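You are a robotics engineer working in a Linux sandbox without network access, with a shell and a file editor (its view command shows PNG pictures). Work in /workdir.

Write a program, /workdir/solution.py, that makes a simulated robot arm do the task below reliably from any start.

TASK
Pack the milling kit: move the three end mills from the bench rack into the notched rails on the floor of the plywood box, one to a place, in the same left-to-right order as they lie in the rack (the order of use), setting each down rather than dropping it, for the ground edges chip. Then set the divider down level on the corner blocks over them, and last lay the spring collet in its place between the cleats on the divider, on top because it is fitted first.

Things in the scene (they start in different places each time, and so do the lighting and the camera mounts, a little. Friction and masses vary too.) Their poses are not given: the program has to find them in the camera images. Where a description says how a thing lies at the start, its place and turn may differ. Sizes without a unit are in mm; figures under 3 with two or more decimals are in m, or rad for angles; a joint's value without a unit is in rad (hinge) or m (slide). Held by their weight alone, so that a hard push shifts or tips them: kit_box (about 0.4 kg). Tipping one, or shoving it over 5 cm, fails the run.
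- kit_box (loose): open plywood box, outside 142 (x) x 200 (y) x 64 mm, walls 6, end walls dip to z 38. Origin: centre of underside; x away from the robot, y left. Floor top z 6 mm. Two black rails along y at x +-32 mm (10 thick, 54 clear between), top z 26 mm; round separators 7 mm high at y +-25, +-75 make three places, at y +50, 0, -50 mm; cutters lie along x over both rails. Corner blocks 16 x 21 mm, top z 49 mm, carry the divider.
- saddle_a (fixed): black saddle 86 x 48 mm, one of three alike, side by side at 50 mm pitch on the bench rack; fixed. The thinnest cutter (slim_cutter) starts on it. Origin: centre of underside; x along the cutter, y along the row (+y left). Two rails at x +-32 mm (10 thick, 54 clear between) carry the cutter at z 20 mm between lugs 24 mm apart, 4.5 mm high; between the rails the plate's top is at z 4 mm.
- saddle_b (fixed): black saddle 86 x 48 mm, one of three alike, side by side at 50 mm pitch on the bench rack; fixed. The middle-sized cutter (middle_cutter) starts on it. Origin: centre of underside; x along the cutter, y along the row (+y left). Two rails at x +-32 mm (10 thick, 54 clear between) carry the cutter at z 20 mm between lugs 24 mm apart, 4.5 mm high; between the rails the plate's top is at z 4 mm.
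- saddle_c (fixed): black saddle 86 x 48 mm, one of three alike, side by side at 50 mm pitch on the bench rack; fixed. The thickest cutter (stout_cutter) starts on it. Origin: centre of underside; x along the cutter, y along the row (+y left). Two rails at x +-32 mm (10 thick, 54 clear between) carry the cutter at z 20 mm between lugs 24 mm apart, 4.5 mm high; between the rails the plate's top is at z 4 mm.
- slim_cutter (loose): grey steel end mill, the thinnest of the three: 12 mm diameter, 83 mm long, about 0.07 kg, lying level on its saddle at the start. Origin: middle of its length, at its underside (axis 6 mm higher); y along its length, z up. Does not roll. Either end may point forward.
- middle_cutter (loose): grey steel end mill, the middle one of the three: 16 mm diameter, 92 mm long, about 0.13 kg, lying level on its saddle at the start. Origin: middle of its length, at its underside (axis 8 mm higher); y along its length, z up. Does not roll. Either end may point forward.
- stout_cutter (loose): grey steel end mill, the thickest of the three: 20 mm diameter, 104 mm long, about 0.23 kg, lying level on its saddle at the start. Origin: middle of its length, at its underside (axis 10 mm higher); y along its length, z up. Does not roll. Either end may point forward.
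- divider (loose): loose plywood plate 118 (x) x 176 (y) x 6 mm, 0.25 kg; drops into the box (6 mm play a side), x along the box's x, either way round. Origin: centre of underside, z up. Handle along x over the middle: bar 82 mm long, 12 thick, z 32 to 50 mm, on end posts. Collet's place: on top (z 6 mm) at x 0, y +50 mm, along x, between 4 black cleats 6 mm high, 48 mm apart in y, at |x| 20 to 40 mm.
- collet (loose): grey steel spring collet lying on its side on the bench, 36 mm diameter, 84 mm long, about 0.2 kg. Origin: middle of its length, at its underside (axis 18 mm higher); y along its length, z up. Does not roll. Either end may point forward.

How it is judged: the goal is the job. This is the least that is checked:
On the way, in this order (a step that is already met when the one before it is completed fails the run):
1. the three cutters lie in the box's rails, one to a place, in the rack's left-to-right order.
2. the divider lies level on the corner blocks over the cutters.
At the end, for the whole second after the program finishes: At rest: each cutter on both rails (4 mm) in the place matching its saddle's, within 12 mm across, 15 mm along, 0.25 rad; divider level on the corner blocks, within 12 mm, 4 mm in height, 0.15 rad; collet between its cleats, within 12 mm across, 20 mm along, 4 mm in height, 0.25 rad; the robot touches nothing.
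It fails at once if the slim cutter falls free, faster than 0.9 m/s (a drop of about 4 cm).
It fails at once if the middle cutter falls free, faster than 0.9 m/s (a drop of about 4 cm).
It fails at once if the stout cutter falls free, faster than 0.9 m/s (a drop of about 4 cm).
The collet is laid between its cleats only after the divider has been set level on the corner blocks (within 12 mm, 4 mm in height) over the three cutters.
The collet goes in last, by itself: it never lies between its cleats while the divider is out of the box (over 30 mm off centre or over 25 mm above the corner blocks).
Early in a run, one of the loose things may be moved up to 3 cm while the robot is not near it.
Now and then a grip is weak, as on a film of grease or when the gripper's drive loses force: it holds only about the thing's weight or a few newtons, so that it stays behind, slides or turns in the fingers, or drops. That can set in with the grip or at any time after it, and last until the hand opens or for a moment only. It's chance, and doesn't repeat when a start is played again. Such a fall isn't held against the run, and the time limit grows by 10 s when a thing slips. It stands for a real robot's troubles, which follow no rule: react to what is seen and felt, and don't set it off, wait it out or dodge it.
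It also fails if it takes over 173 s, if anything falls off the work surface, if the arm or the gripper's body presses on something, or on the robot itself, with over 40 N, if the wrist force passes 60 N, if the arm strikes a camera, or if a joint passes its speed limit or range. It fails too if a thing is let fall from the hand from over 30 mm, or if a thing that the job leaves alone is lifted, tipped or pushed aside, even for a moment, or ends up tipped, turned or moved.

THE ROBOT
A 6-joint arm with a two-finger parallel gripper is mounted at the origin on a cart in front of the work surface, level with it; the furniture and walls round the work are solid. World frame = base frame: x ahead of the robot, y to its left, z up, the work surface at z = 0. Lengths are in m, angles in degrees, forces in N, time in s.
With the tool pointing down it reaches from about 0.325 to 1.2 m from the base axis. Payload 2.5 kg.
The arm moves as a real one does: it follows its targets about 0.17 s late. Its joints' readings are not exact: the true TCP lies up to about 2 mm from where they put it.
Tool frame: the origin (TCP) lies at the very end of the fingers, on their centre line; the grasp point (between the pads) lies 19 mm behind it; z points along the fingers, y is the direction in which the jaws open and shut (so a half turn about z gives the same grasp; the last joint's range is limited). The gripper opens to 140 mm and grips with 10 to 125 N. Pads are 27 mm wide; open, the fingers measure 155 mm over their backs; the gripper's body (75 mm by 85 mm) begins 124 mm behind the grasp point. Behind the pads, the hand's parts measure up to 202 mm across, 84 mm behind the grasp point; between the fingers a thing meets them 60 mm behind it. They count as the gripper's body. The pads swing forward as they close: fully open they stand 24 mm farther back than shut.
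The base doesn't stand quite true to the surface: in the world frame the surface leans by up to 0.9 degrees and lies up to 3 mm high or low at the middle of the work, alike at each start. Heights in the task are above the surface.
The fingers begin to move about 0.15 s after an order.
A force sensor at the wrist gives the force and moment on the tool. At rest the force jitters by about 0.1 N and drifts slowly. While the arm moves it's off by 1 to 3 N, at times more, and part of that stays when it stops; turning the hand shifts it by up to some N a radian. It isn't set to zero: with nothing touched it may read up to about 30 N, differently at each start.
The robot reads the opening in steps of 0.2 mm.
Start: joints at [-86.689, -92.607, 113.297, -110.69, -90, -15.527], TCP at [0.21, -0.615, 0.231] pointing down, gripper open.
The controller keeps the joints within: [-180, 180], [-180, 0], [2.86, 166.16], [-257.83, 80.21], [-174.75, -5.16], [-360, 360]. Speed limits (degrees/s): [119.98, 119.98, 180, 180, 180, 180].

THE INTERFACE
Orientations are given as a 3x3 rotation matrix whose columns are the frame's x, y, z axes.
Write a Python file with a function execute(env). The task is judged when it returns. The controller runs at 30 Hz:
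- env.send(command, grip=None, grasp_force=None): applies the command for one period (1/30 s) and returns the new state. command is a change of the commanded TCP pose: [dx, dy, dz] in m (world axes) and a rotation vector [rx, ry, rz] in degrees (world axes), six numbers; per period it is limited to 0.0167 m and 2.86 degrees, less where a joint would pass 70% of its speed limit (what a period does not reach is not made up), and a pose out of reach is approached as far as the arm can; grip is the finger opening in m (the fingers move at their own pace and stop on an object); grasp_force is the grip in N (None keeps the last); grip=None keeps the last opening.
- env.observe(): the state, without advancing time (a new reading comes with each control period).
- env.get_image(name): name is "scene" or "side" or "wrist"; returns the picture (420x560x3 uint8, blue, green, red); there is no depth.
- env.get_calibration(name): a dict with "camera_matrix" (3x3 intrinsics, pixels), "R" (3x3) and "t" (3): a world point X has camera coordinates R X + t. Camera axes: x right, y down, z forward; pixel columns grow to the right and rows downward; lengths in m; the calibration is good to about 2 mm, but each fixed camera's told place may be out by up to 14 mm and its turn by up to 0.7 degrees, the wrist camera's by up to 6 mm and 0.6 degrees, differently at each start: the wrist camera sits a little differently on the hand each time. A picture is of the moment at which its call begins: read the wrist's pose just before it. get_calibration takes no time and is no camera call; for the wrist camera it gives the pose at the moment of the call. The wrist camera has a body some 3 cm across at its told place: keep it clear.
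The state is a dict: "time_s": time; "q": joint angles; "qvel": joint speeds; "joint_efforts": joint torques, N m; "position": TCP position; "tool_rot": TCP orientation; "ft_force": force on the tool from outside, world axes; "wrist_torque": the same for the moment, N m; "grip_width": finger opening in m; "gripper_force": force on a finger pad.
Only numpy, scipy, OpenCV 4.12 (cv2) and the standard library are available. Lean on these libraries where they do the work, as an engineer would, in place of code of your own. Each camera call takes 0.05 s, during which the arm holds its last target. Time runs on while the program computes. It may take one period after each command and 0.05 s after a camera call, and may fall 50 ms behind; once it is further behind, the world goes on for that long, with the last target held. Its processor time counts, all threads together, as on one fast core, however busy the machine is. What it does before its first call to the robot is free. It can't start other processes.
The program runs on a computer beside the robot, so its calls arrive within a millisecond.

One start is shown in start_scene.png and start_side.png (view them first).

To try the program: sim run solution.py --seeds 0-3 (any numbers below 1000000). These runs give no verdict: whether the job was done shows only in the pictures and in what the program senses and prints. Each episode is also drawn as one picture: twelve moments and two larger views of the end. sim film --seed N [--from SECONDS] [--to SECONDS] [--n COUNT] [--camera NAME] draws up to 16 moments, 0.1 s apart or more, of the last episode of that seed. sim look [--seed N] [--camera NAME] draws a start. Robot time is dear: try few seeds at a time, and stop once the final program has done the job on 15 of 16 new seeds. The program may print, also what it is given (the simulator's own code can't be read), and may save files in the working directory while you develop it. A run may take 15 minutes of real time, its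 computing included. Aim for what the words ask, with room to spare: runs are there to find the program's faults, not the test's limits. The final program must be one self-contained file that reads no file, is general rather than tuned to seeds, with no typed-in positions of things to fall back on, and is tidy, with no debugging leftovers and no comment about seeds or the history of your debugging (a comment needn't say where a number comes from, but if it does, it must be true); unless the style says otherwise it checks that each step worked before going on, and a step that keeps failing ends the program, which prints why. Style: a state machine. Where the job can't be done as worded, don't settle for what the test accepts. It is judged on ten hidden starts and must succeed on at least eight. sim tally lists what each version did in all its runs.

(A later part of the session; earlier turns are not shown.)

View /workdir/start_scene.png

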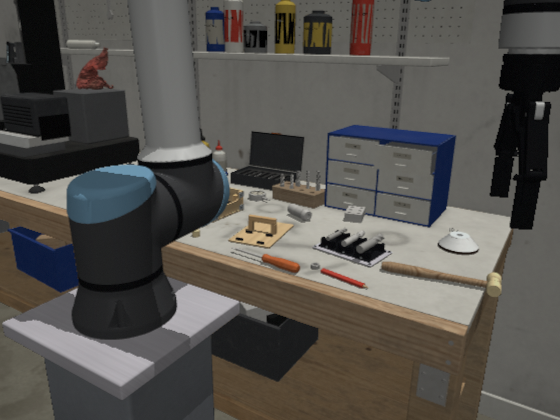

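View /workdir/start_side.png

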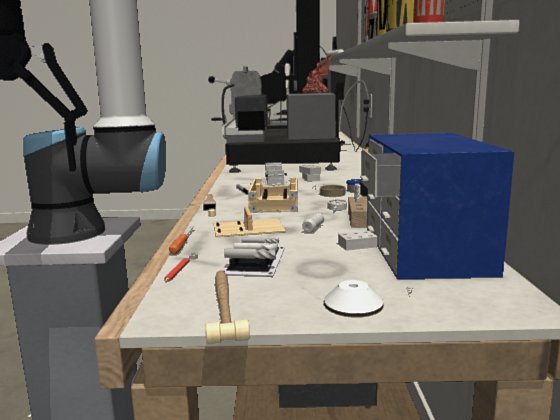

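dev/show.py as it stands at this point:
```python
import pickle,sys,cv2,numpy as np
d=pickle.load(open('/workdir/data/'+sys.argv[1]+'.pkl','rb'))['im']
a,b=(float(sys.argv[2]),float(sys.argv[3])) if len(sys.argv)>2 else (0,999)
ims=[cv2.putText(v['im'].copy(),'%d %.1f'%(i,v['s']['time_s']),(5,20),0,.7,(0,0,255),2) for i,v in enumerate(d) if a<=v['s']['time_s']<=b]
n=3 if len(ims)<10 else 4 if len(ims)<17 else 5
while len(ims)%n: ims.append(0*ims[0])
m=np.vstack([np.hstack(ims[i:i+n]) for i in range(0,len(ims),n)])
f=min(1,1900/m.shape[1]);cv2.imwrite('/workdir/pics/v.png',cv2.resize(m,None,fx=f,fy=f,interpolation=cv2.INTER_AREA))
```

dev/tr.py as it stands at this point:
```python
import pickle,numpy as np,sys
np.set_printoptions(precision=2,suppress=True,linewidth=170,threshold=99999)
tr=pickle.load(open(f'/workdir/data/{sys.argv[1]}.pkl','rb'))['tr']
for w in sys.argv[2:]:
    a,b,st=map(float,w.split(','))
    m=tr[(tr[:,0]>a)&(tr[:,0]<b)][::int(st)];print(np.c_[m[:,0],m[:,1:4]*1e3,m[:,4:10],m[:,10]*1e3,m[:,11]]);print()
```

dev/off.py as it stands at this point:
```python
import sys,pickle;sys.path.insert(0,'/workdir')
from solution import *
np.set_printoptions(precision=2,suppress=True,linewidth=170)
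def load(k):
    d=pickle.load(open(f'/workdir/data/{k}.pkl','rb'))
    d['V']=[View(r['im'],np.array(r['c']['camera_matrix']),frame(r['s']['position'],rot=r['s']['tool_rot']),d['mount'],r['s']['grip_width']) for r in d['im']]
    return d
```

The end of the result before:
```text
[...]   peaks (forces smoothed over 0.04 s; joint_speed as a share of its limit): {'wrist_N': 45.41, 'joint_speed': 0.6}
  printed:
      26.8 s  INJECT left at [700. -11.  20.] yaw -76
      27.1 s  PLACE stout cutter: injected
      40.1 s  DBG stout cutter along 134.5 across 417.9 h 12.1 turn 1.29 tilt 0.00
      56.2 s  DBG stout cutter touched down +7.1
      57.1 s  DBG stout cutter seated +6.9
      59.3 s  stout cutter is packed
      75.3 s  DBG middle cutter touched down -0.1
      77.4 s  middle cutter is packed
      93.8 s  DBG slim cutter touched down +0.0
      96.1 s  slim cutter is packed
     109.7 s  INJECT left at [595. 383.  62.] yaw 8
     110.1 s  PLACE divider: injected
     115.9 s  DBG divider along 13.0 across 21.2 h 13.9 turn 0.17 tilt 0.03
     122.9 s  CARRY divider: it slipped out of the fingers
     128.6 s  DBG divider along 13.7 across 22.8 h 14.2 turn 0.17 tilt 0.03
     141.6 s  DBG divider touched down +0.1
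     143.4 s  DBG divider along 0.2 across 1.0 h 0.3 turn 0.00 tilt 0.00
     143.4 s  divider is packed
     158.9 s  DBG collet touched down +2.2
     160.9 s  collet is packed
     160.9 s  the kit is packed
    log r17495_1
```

```bash
cd /workdir; awk '$1>82 && $1<102' data/r25261_1.log; awk '$1>27 && $1<41' data/r17495_1.log;  cat > dev/pk.py <<'E'
import pickle,numpy as np,sys
tr=pickle.load(open(f'/workdir/data/{sys.argv[1]}.pkl','rb'))['tr'];F=np.linalg.norm(tr[:,4:7]-np.median(tr[:,4:7],0),axis=1)
while F.max()>float(sys.argv[2]) :
    i=F.argmax();print('t %.1f F %.0f z %.0f w %.0f'%(tr[i,0],F[i],tr[i,3]*1e3,tr[i,10]*1e3),np.round(tr[i,4:7]-np.median(tr[:,4:7],0)));F[max(0,i-20):i+20]=0
E
python3 dev/pk.py r25261_1 15;python3 dev/pk.py r17495_1 15; python3 dev/show.py r25261_1 83 101; mv pics/v.png pics/w.png;  python3 dev/show.py r17495_1 27 41
```

View /workdir/pics/w.png

View /workdir/pics/v.png

```text
  82.9 ** INJECT left at [ 444. -175.   11.] yaw 55
  83.3 ** PLACE slim cutter: injected
  86.4 spot n93 r0.14 px2 -> 1.41 [ 503.  -282.8   35. ] yaw 84.0 tilt 0.0
  86.4 spot n3 r0.012 px2 -> 0.83 [ 506.3 -271.1    5. ] yaw 84.0 tilt 0.0
  86.4 spot n3 r0.012 px2 -> 0.92 [ 505.6 -277.1    5. ] yaw 84.0 tilt 0.0
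  86.4 spot n3 r0.012 px2 -> 0.00 [ 513.7 -296.     5. ] yaw 84.0 tilt 0.0
  89.1 spot n336 r0.022 px1.5 -> 1.18 [ 501.9 -293.3    5. ] yaw 84.0 tilt 0.0
  89.1 spot n125 r0.006 px1 -> 1.12 [ 502.9 -293.4    9. ] yaw 84.0 tilt 0.0
  89.1 spot n45 r0.004 px1 -> 1.12 [ 502.9 -293.4    9. ] yaw 84.0 tilt 0.0
  89.1 ** DBG slim cutter along 49.1 across 500.2 h 21.9 turn 1.53 tilt 0.00
  94.3 ** PICK slim cutter: the fingers met something on the way down
  97.8 spot n93 r0.14 px2 -> 1.81 [ 546.  -342.2   35. ] yaw -6.0 tilt 0.0
  97.8 spot n3 r0.012 px2 -> 1.59 [ 549.8 -344.6   25. ] yaw -6.0 tilt 0.0
  97.8 spot n3 r0.012 px2 -> 0.00 [ 541.3 -329.6    5. ] yaw -6.0 tilt 0.0
  97.8 spot n3 r0.012 px2 -> 0.00 [ 532.9 -352.8    5. ] yaw -6.0 tilt 0.0
  97.8 spot n93 r0.14 px2 -> 1.69 [ 563.5 -195.2   35. ] yaw -6.0 tilt 0.0
  97.8 spot n3 r0.012 px2 -> 1.76 [ 565.7 -193.4   25. ] yaw -6.0 tilt 0.0
  97.8 spot n3 r0.012 px2 -> 1.87 [ 568.5 -185.7   15. ] yaw -6.0 tilt 0.0
  97.8 spot n3 r0.012 px2 -> 0.00 [ 550.3 -205.9    5. ] yaw -6.0 tilt 0.0
  97.8 spot n93 r0.14 px2 -> 1.43 [ 553.5 -290.7    5. ] yaw -6.0 tilt 0.0
  97.8 spot n3 r0.012 px2 -> 1.15 [ 553.3 -292.6   15. ] yaw -6.0 tilt 0.0
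  97.8 spot n3 r0.012 px2 -> 1.87 [ 556.3 -282.9   15. ] yaw -6.0 tilt 0.0
  97.8 spot n3 r0.012 px2 -> 0.00 [ 540.3 -301.3    5. ] yaw -6.0 tilt 0.0
 101.0 spot n336 r0.022 px1.5 -> 0.91 [ 553.3 -292.1   10. ] yaw -6.0 tilt 15.0
 101.0 spot n125 r0.006 px1 -> 0.81 [ 553.4 -291.1   12. ] yaw -6.0 tilt 15.0
 101.0 spot n45 r0.004 px1 -> 0.84 [ 552.4 -291.1   13.2] yaw -5.0 tilt 11.0
 101.0 ** LOCATE slim cutter: cannot make it out
  27.1 ** PLACE stout cutter: injected
  30.6 spot n93 r0.14 px2 -> 0.41 [700.9  -7.8   8.9] yaw -78.0 tilt 0.0
  36.0 spot n31 r0.48 px2 -> 1.86 [703.1  -8.4  18.9] yaw -78.0 tilt 0.0
  36.0 spot n3 r0.012 px2 -> -0.27 [708.4   5.   28.9] yaw -78.0 tilt 0.0
  36.0 spot n3 r0.012 px2 -> -0.83 [689.7  -3.    8.9] yaw -78.0 tilt 0.0
  36.0 spot n3 r0.012 px2 -> -0.16 [716.1 -11.7  18.9] yaw -78.0 tilt 0.0
  40.1 spot n336 r0.022 px1.5 -> 1.87 [701.6  -8.7  18.9] yaw -78.0 tilt 0.0
  40.1 spot n125 r0.006 px1 -> 1.95 [701.6  -8.7  22.9] yaw -76.0 tilt 0.0
  40.1 spot n45 r0.004 px1 -> 1.95 [701.6  -8.7  22.9] yaw -76.0 tilt 0.0
  40.1 ** DBG stout cutter along 134.5 across 417.9 h 12.1 turn 1.29 tilt 0.00
t 82.6 F 64 z -4 w 11 [-22.  17.  58.]
t 93.8 F 34 z 25 w 34 [-8.  9. 32.]
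t 102.9 F 74 z 17 w 12 [-49.   4.  55.]
t 26.5 F 51 z 5 w 19 [-23.   4.  45.]
t 109.4 F 25 z 81 w 11 [-9. -4. 23.]
t 56.8 F 19 z 26 w 19 [-5. -2. 19.]
```

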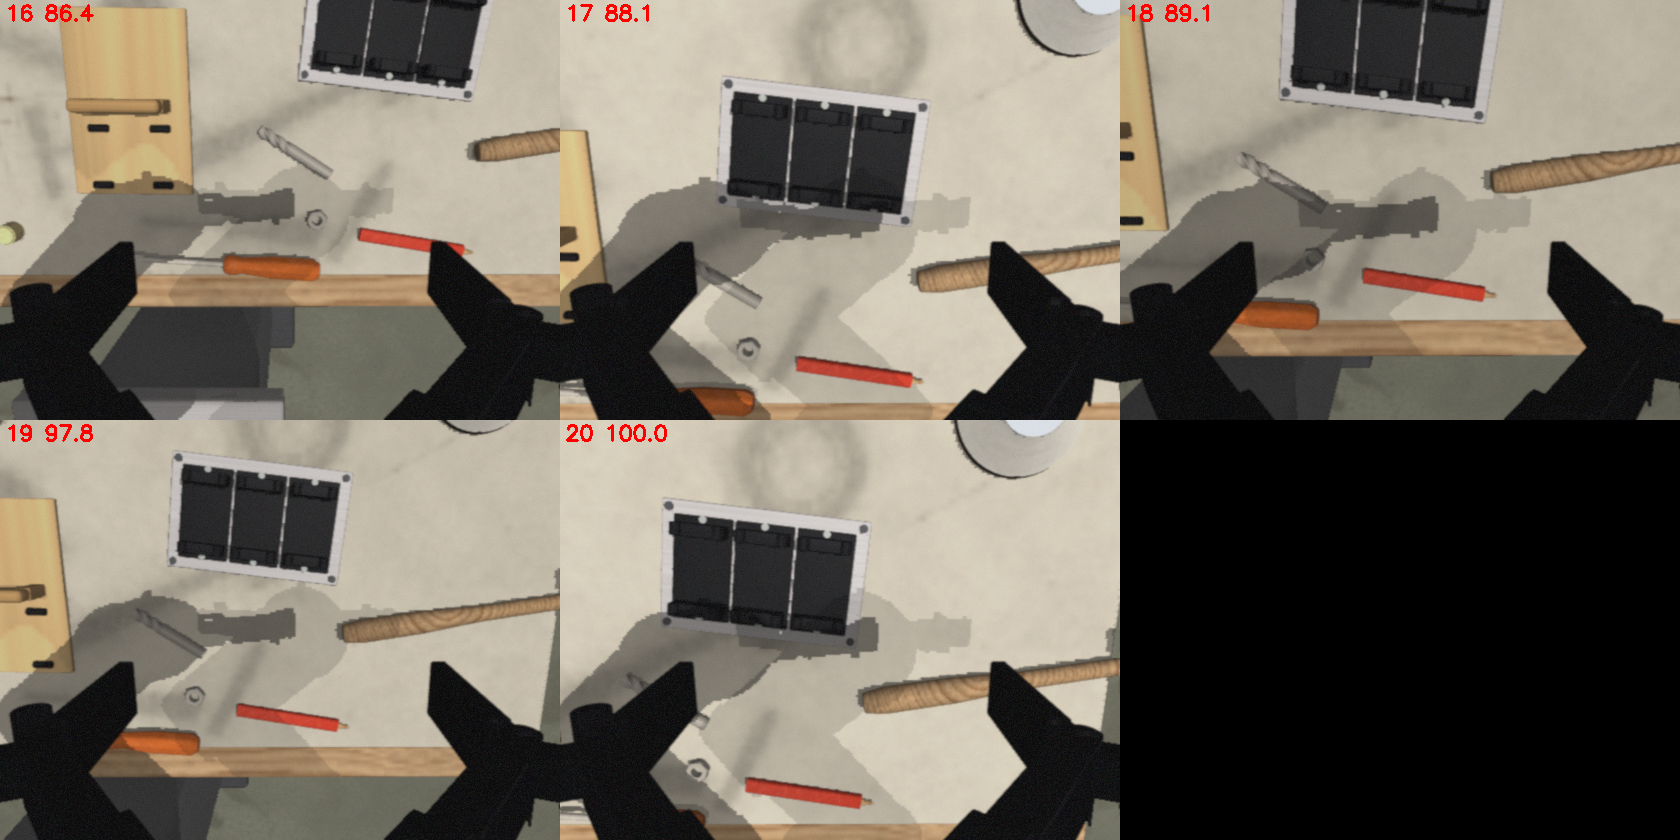

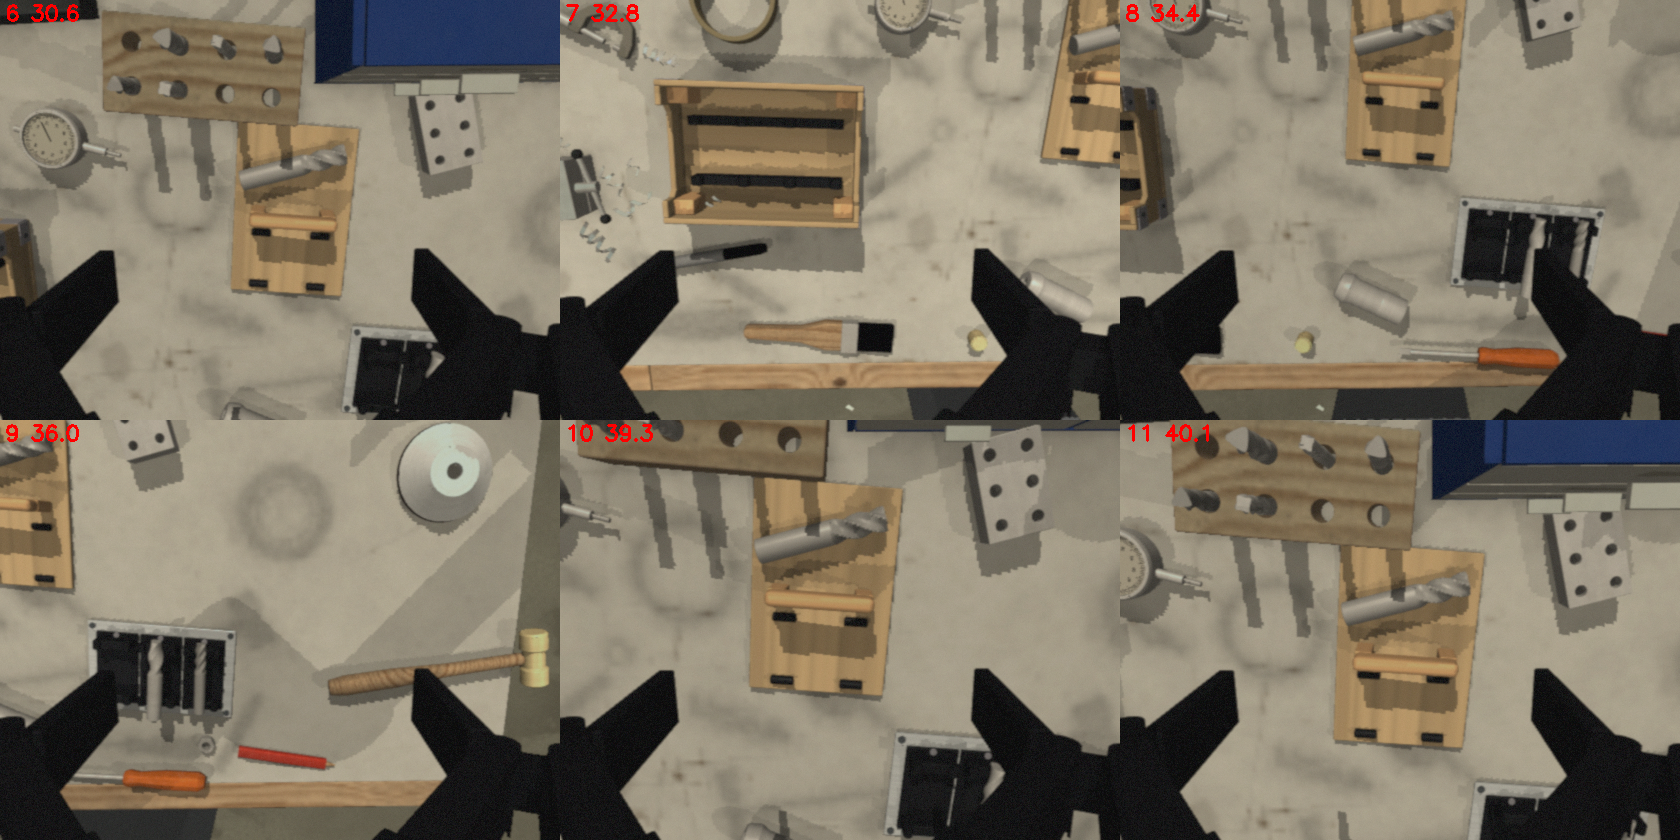

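```bash
cd /workdir; python3 dev/tr.py r25261_1 100.5,103.5,3 82.4,82.9,1; ls -la data/r25261*; python3 - <<'E'
import sys;sys.path.insert(0,'dev')
from off import *
d=load('r25261_1');v=d['V'][17];T=raised(d['rack'],0);px=.00025
A=T@np.array([[0,-px,.07],[-px,0,.1],[0,0,0],[0,0,1]]);v.tool=raised(v.tool,.004);v.set_mount(d['mount'])
im=cv2.warpPerspective(d['im'][17]['im'],v.projection@A,(800,560),flags=cv2.INTER_CUBIC|cv2.WARP_INVERSE_MAP)
for a in (-54,-43,43,54): cv2.line(im,(0,int((70-a)*4)),(800,int((70-a)*4)),(0,0,255),1)
for a in (-86,-74,74,86): cv2.line(im,(int((100-a)*4),0),(int((100-a)*4),560),(0,0,255),1)
cv2.imwrite('pics/v.png',im)
E
```

View /workdir/pics/v.png

```text
[[ 100.53  523.14 -295.59  150.02   -2.87    0.33    3.09   -0.03    0.08   -0.01  139.92    0.  ]
 [ 100.63  525.18 -276.56  150.02   -2.83   -0.11    2.7     0.08    0.08    0.    139.92    0.  ]
 [ 100.73  526.8  -260.69  150.07   -3.28    0.6     1.99    0.16    0.07   -0.01  139.92    0.  ]
 [ 100.83  527.68 -251.19  150.04   -3.22    1.3     1.9     0.15    0.07   -0.01  139.92    0.  ]
 [ 100.93  528.02 -247.56  150.06   -2.86    0.23    2.42    0.06    0.08    0.    139.92    0.  ]
 [ 101.03  528.11 -246.41  150.03   -2.51    0.01    2.31    0.01    0.08   -0.    139.92    0.  ]
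 [ 101.7   528.12 -246.06  150.03   -2.61   -0.27    2.47    0.01    0.07   -0.01  139.92    0.  ]
 [ 101.8   528.11 -246.26  150.04   -2.56   -0.13    2.32   -0.01    0.07   -0.01  139.92    0.  ]
 [ 101.9   528.07 -246.36  150.01   -2.64   -0.05    2.35   -0.      0.08   -0.01  139.92    0.  ]
 [ 102.    528.1  -246.4   150.06   -2.51   -0.1     2.3    -0.01    0.08   -0.    139.92    0.  ]
 [ 102.1   528.11 -246.41  150.06   -2.72   -0.1     2.41   -0.      0.08   -0.01  139.92    0.  ]
 [ 102.2   528.1  -246.43  150.06   -2.65   -0.08    2.43   -0.01    0.09   -0.01  139.92    0.  ]
 [ 102.3   528.08 -246.41  150.03   -2.62   -0.16    2.43   -0.      0.08   -0.01  139.92    0.  ]
 [ 102.4   527.69 -246.65  150.41   -2.31    0.63    2.      0.04    0.04   -0.    139.92    0.  ]
 [ 102.5   524.93 -248.85  153.69   -1.99    0.74    1.22    0.09   -0.02   -0.01  139.92    0.  ]
 [ 102.6   518.53 -254.37  161.79   -1.49    1.65    1.88    0.07    0.01   -0.    139.92    0.  ]
 [ 102.7   508.99 -262.77  174.11   -2.47    1.35    1.62    0.04    0.03    0.    139.92    0.  ]
 [ 102.8   497.9  -272.51  188.48   -1.82    0.63    1.73   -0.01    0.08   -0.    139.92    0.  ]
 [ 102.9   487.33 -281.69  202.13   -2.91   -0.82    2.77   -0.07    0.14   -0.01  139.92    0.  ]
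 [ 103.    479.36 -288.49  212.38   -3.65   -0.02    2.57   -0.09    0.18   -0.01  139.92    0.  ]
 [ 103.1   475.2  -291.88  217.59   -2.46   -0.59    2.46   -0.04    0.15    0.    139.92    0.  ]
 [ 103.2   473.65 -292.98  219.33   -3.17   -0.21    2.77   -0.03    0.09    0.    139.92    0.  ]]

[[  82.43  444.08 -175.21   -2.47   -3.19    0.11    1.85    0.02    0.1     0.02   10.76   26.44]
 [  82.47  444.06 -175.22   -2.92   -3.5     0.07    1.36    0.02    0.1     0.01   10.76   26.44]
 [  82.5   444.06 -175.21   -3.36   -3.39    0.11    1.45    0.02    0.11    0.01   10.76   26.44]
 [  82.53  444.06 -175.21   -3.76   -3.44    0.06    1.71    0.02    0.1     0.02   10.76   26.44]
 [  82.57  444.17 -175.35   -4.04   -9.21    4.87   22.21    1.83    2.16    0.06   10.76   40.17]
 [  82.6   444.32 -175.46   -4.2   -19.61   12.79   48.35    4.73    5.7     0.08   10.76   54.65]
 [  82.63  444.4  -175.54   -4.25  -25.09   17.22   60.06    6.45    7.74    0.07   10.76   60.54]
 [  82.67  444.4  -175.52   -4.15  -21.47   14.27   47.31    5.27    6.4     0.08   10.76   53.9 ]
 [  82.7   444.34 -175.47   -4.07  -16.53   10.48   34.1     3.82    4.7     0.08   10.76   46.92]
 [  82.73  444.28 -175.42   -4.02  -13.19    7.71   25.39    2.82    3.48    0.08   10.76   42.26]
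 [  82.77  444.26 -175.4    -3.99  -10.96    6.02   20.04    2.19    2.7     0.07   10.76   39.36]
 [  82.8   444.2  -175.37   -3.99   -9.66    4.98   16.71    1.82    2.18    0.07   10.76   37.53]
 [  82.83  444.22 -175.35   -3.94   -8.57    4.41   14.46    1.57    1.85    0.06   10.76   36.32]
 [  82.87  444.21 -175.36   -3.95   -8.01    4.02   13.18    1.43    1.66    0.05   10.76   35.56]]

-rw-r--r-- 1 agent agent     3264 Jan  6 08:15 data/r25261_0.log
-rw-r--r-- 1 agent agent 10073594 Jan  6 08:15 data/r25261_0.pkl
-rw-r--r-- 1 agent agent     9401 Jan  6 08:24 data/r25261_1.log
-rw-r--r-- 1 agent agent 22281696 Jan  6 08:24 data/r25261_1.pkl
```

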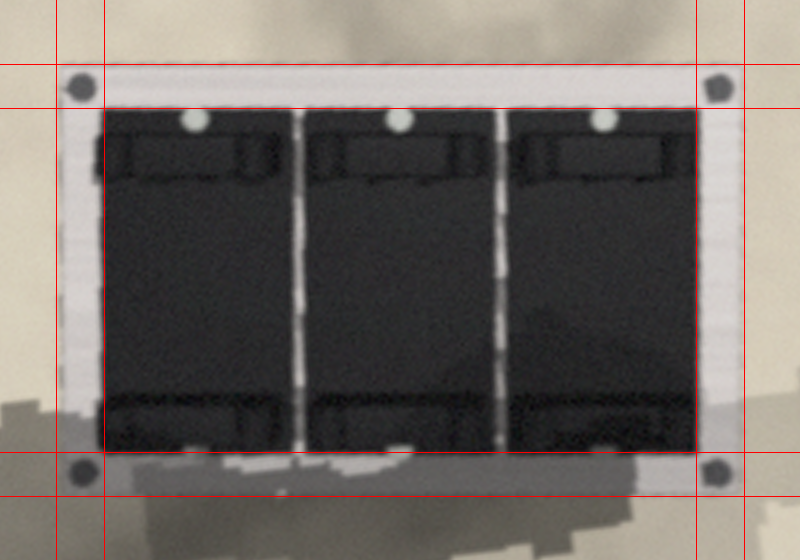

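```bash
cd /workdir; python3 dev/tr.py r17495_1 102.6,104.4,1; grep -B1 -A3 "r0.05 px3 -> 2.2" data/r17495_1.log | head
```

```text
[[102.61 653.74  -7.7   15.94   1.23  -6.26   0.45   0.17   0.02  -0.08  35.95   0.  ]
 [102.64 653.77  -7.73  16.29   1.01  -6.22   0.42   0.17   0.02  -0.08  35.95   0.  ]
 [102.67 653.76  -7.74  16.6    0.92  -6.07   0.63   0.16   0.02  -0.08  35.95   0.  ]
 [102.71 653.81  -7.72  16.86   0.92  -6.13   0.72   0.16   0.02  -0.08  35.95   0.  ]
 [102.74 653.83  -7.73  17.07   0.75  -5.96   0.65   0.18   0.02  -0.1   35.95   0.  ]
 [102.78 653.84  -7.73  17.19   0.79  -5.99   0.64   0.17   0.03  -0.09  33.66   0.  ]
 [102.81 653.83  -7.72  17.29   0.94  -6.14   0.38   0.17   0.03  -0.09  26.11   0.  ]
 [102.84 653.81  -7.74  17.34   1.03  -5.98   0.52   0.18   0.04  -0.09  17.86   0.  ]
 [102.88 653.12  -7.71  17.27 -48.1   -1.99  55.18   1.23  16.49  -0.12  11.91  24.15]
 [102.91 652.43  -7.64  17.31 -28.46  -3.72  32.08   0.85   9.97  -0.09  11.22  24.32]
 [102.94 652.46  -7.62  17.36 -27.08  -4.64  29.35   0.59   9.45  -0.07  11.22  24.33]
 [102.97 652.43  -7.63  17.36 -26.64  -4.76  28.84   0.58   9.34  -0.06  11.22  24.29]
 [103.01 652.43  -7.63  17.34 -26.31  -4.68  28.57   0.57   9.25  -0.07  11.22  24.29]
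 [103.04 652.43  -7.62  17.34 -26.31  -4.68  28.45   0.58   9.21  -0.07  11.22  24.29]
 [103.08 652.45  -7.64  17.36 -26.09  -4.67  28.32   0.56   9.19  -0.07  11.22  24.29]
 [103.11 652.45  -7.63  17.39 -25.66  -4.82  27.29   0.57   9.02  -0.07  11.22  24.29]
 [103.14 652.38  -7.62  17.38 -23.21  -5.19  23.61   0.44   8.19  -0.06  11.22  24.28]
 [103.17 652.35  -7.65  17.44 -19.26  -5.77  17.7    0.21   6.83  -0.06  11.22  24.27]
 [103.21 652.29  -7.68  17.48 -14.94  -6.53  11.03  -0.03   5.38  -0.05  11.22  24.26]
 [103.24 652.13  -7.65  17.45 -11.09  -6.44   5.23   0.01   4.03  -0.06  11.22  24.25]
 [103.28 652.08  -7.61  17.53  -7.52  -6.24   2.08   0.08   2.85  -0.08  11.22  24.24]
 [103.31 652.07  -7.55  17.66  -5.36  -6.04   0.9    0.07   2.17  -0.1   11.22  24.23]
 [103.34 652.05  -7.55  17.78  -3.48  -5.85  -0.7    0.08   1.56  -0.1   11.22  24.22]
 [103.38 652.06  -7.57  17.9   -1.87  -6.01  -1.99   0.1    1.06  -0.1   10.99  24.21]
 [103.41 652.04  -7.52  17.98  -0.63  -6.08  -2.73   0.14   0.73  -0.09  10.99  24.2 ]
 [103.44 652.02  -7.57  18.11  -0.37  -5.89  -2.83   0.18   0.59  -0.08  10.99  24.21]
 [103.47 652.02  -7.54  18.3   -0.08  -5.61  -2.94   0.21   0.47  -0.08  10.99  24.23]
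 [103.51 651.99  -7.55  18.66   0.1   -5.71  -3.44   0.21   0.45  -0.07  10.99  24.23]
 [103.54 651.95  -7.54  19.18  -0.12  -5.64  -3.56   0.2    0.42  -0.08  10.99  24.23]
 [103.58 651.92  -7.55  19.94  -0.17  -5.69  -3.59   0.19   0.37  -0.08  10.99  24.24]
 [103.61 651.9   -7.53  20.94   0.33  -6.19  -3.63   0.2    0.39  -0.09  10.99  24.24]
 [103.64 651.96  -7.53  22.27  -0.09  -6.19  -3.26   0.2    0.43  -0.08  10.99  24.24]
 [103.67 651.92  -7.56  23.67   0.09  -6.13  -2.86   0.21   0.49  -0.08  10.99  24.25]
 [103.71 651.89  -7.53  25.21   0.12  -5.92  -3.37   0.21   0.54  -0.07  10.99  24.25]
 [103.74 651.9   -7.54  26.92  -0.48  -5.59  -2.95   0.22   0.61  -0.08  10.99  24.24]
 [103.78 651.92  -7.57  28.64  -0.82  -6.24  -3.26   0.24   0.67  -0.07  10.99  24.24]
 [103.81 651.93  -7.53  30.34  -0.87  -5.5   -3.02   0.24   0.76  -0.08  10.99  24.24]
 [103.84 651.9   -7.54  31.94  -1.61  -5.9   -2.92   0.25   0.83  -0.09  10.99  24.23]
 [103.88 651.92  -7.53  33.42  -1.77  -5.81  -2.8    0.25   0.89  -0.08  10.99  24.23]
 [103.91 651.89  -7.53  34.63  -2.05  -5.53  -2.92   0.25   0.95  -0.08  10.99  24.23]
 [103.94 651.93  -7.55  35.69  -1.97  -5.35  -2.9    0.25   0.95  -0.07  10.99  24.23]
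 [103.97 651.89  -7.52  36.56  -1.34  -5.93  -3.54   0.24   0.82  -0.07  10.99  24.22]
 [104.01 651.84  -7.52  37.48  -0.85  -5.89  -3.57   0.23   0.65  -0.07  10.99  24.25]
 [104.04 651.81  -7.47  38.75  -0.16  -5.35  -3.6    0.22   0.51  -0.07  10.99  24.27]
 [104.08 651.79  -7.49  40.53  -0.99  -5.5   -3.97   0.21   0.39  -0.08  10.99  24.29]
 [104.11 651.75  -7.5   42.92  -0.47  -5.61  -4.51   0.2    0.35  -0.08  10.99  24.3 ]
 [104.14 651.75  -7.5   46.04  -0.44  -6.13  -3.37   0.21   0.41  -0.08  10.99  24.29]
 [104.17 651.77  -7.52  49.86  -0.03  -6.04  -3.2    0.22   0.52  -0.08  10.99  24.3 ]
 [104.21 651.71  -7.49  54.29  -0.65  -5.68  -2.71   0.23   0.67  -0.08  10.99  24.28]
 [104.24 651.72  -7.52  59.38  -1.    -5.46  -2.78   0.25   0.81  -0.07  10.99  24.27]
 [104.28 651.8   -7.54  65.     0.84  -4.84  -2.55   0.18  -0.06  -0.08  10.99  24.44]
 [104.31 652.03  -7.58  71.13   0.79  -6.03  -1.09   0.18  -0.04  -0.08  10.99  24.43]
 [104.34 652.22  -7.62  77.48   0.66  -6.88  -1.04   0.17  -0.    -0.08  10.99  24.46]
 [104.38 652.35  -7.66  83.92   1.39  -5.98  -2.07   0.16  -0.    -0.09  10.99  24.46]]

  93.8 ** DBG slim cutter touched down +0.0
  96.1 spot n11 r0.05 px3 -> 2.22 [580.3 360.7  -1.5] yaw -2.1 tilt 0.1
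  96.1 fit -> 0.81 [580.3 363.7  -1.8] yaw -1.9 tilt 0.1
  96.1 spot n11 r0.018 px1 -> 1.89 [583.  415.7  34.2] yaw -1.9 tilt 0.1
  96.1 ** DBG stout cutter along 1.0 across 2.0 h 0.0 turn 0.00 tilt 0.00
--
  96.1 ** slim cutter is packed
  98.2 spot n13 r0.05 px3 -> 2.23 [651.7  -8.7   0. ] yaw 84.0 tilt 0.0
  98.2 fit -> 1.00 [653.8  -7.7  -1.6] yaw 85.5 tilt 0.0
 109.7 ** INJECT left at [595. 383.  62.] yaw 8
```

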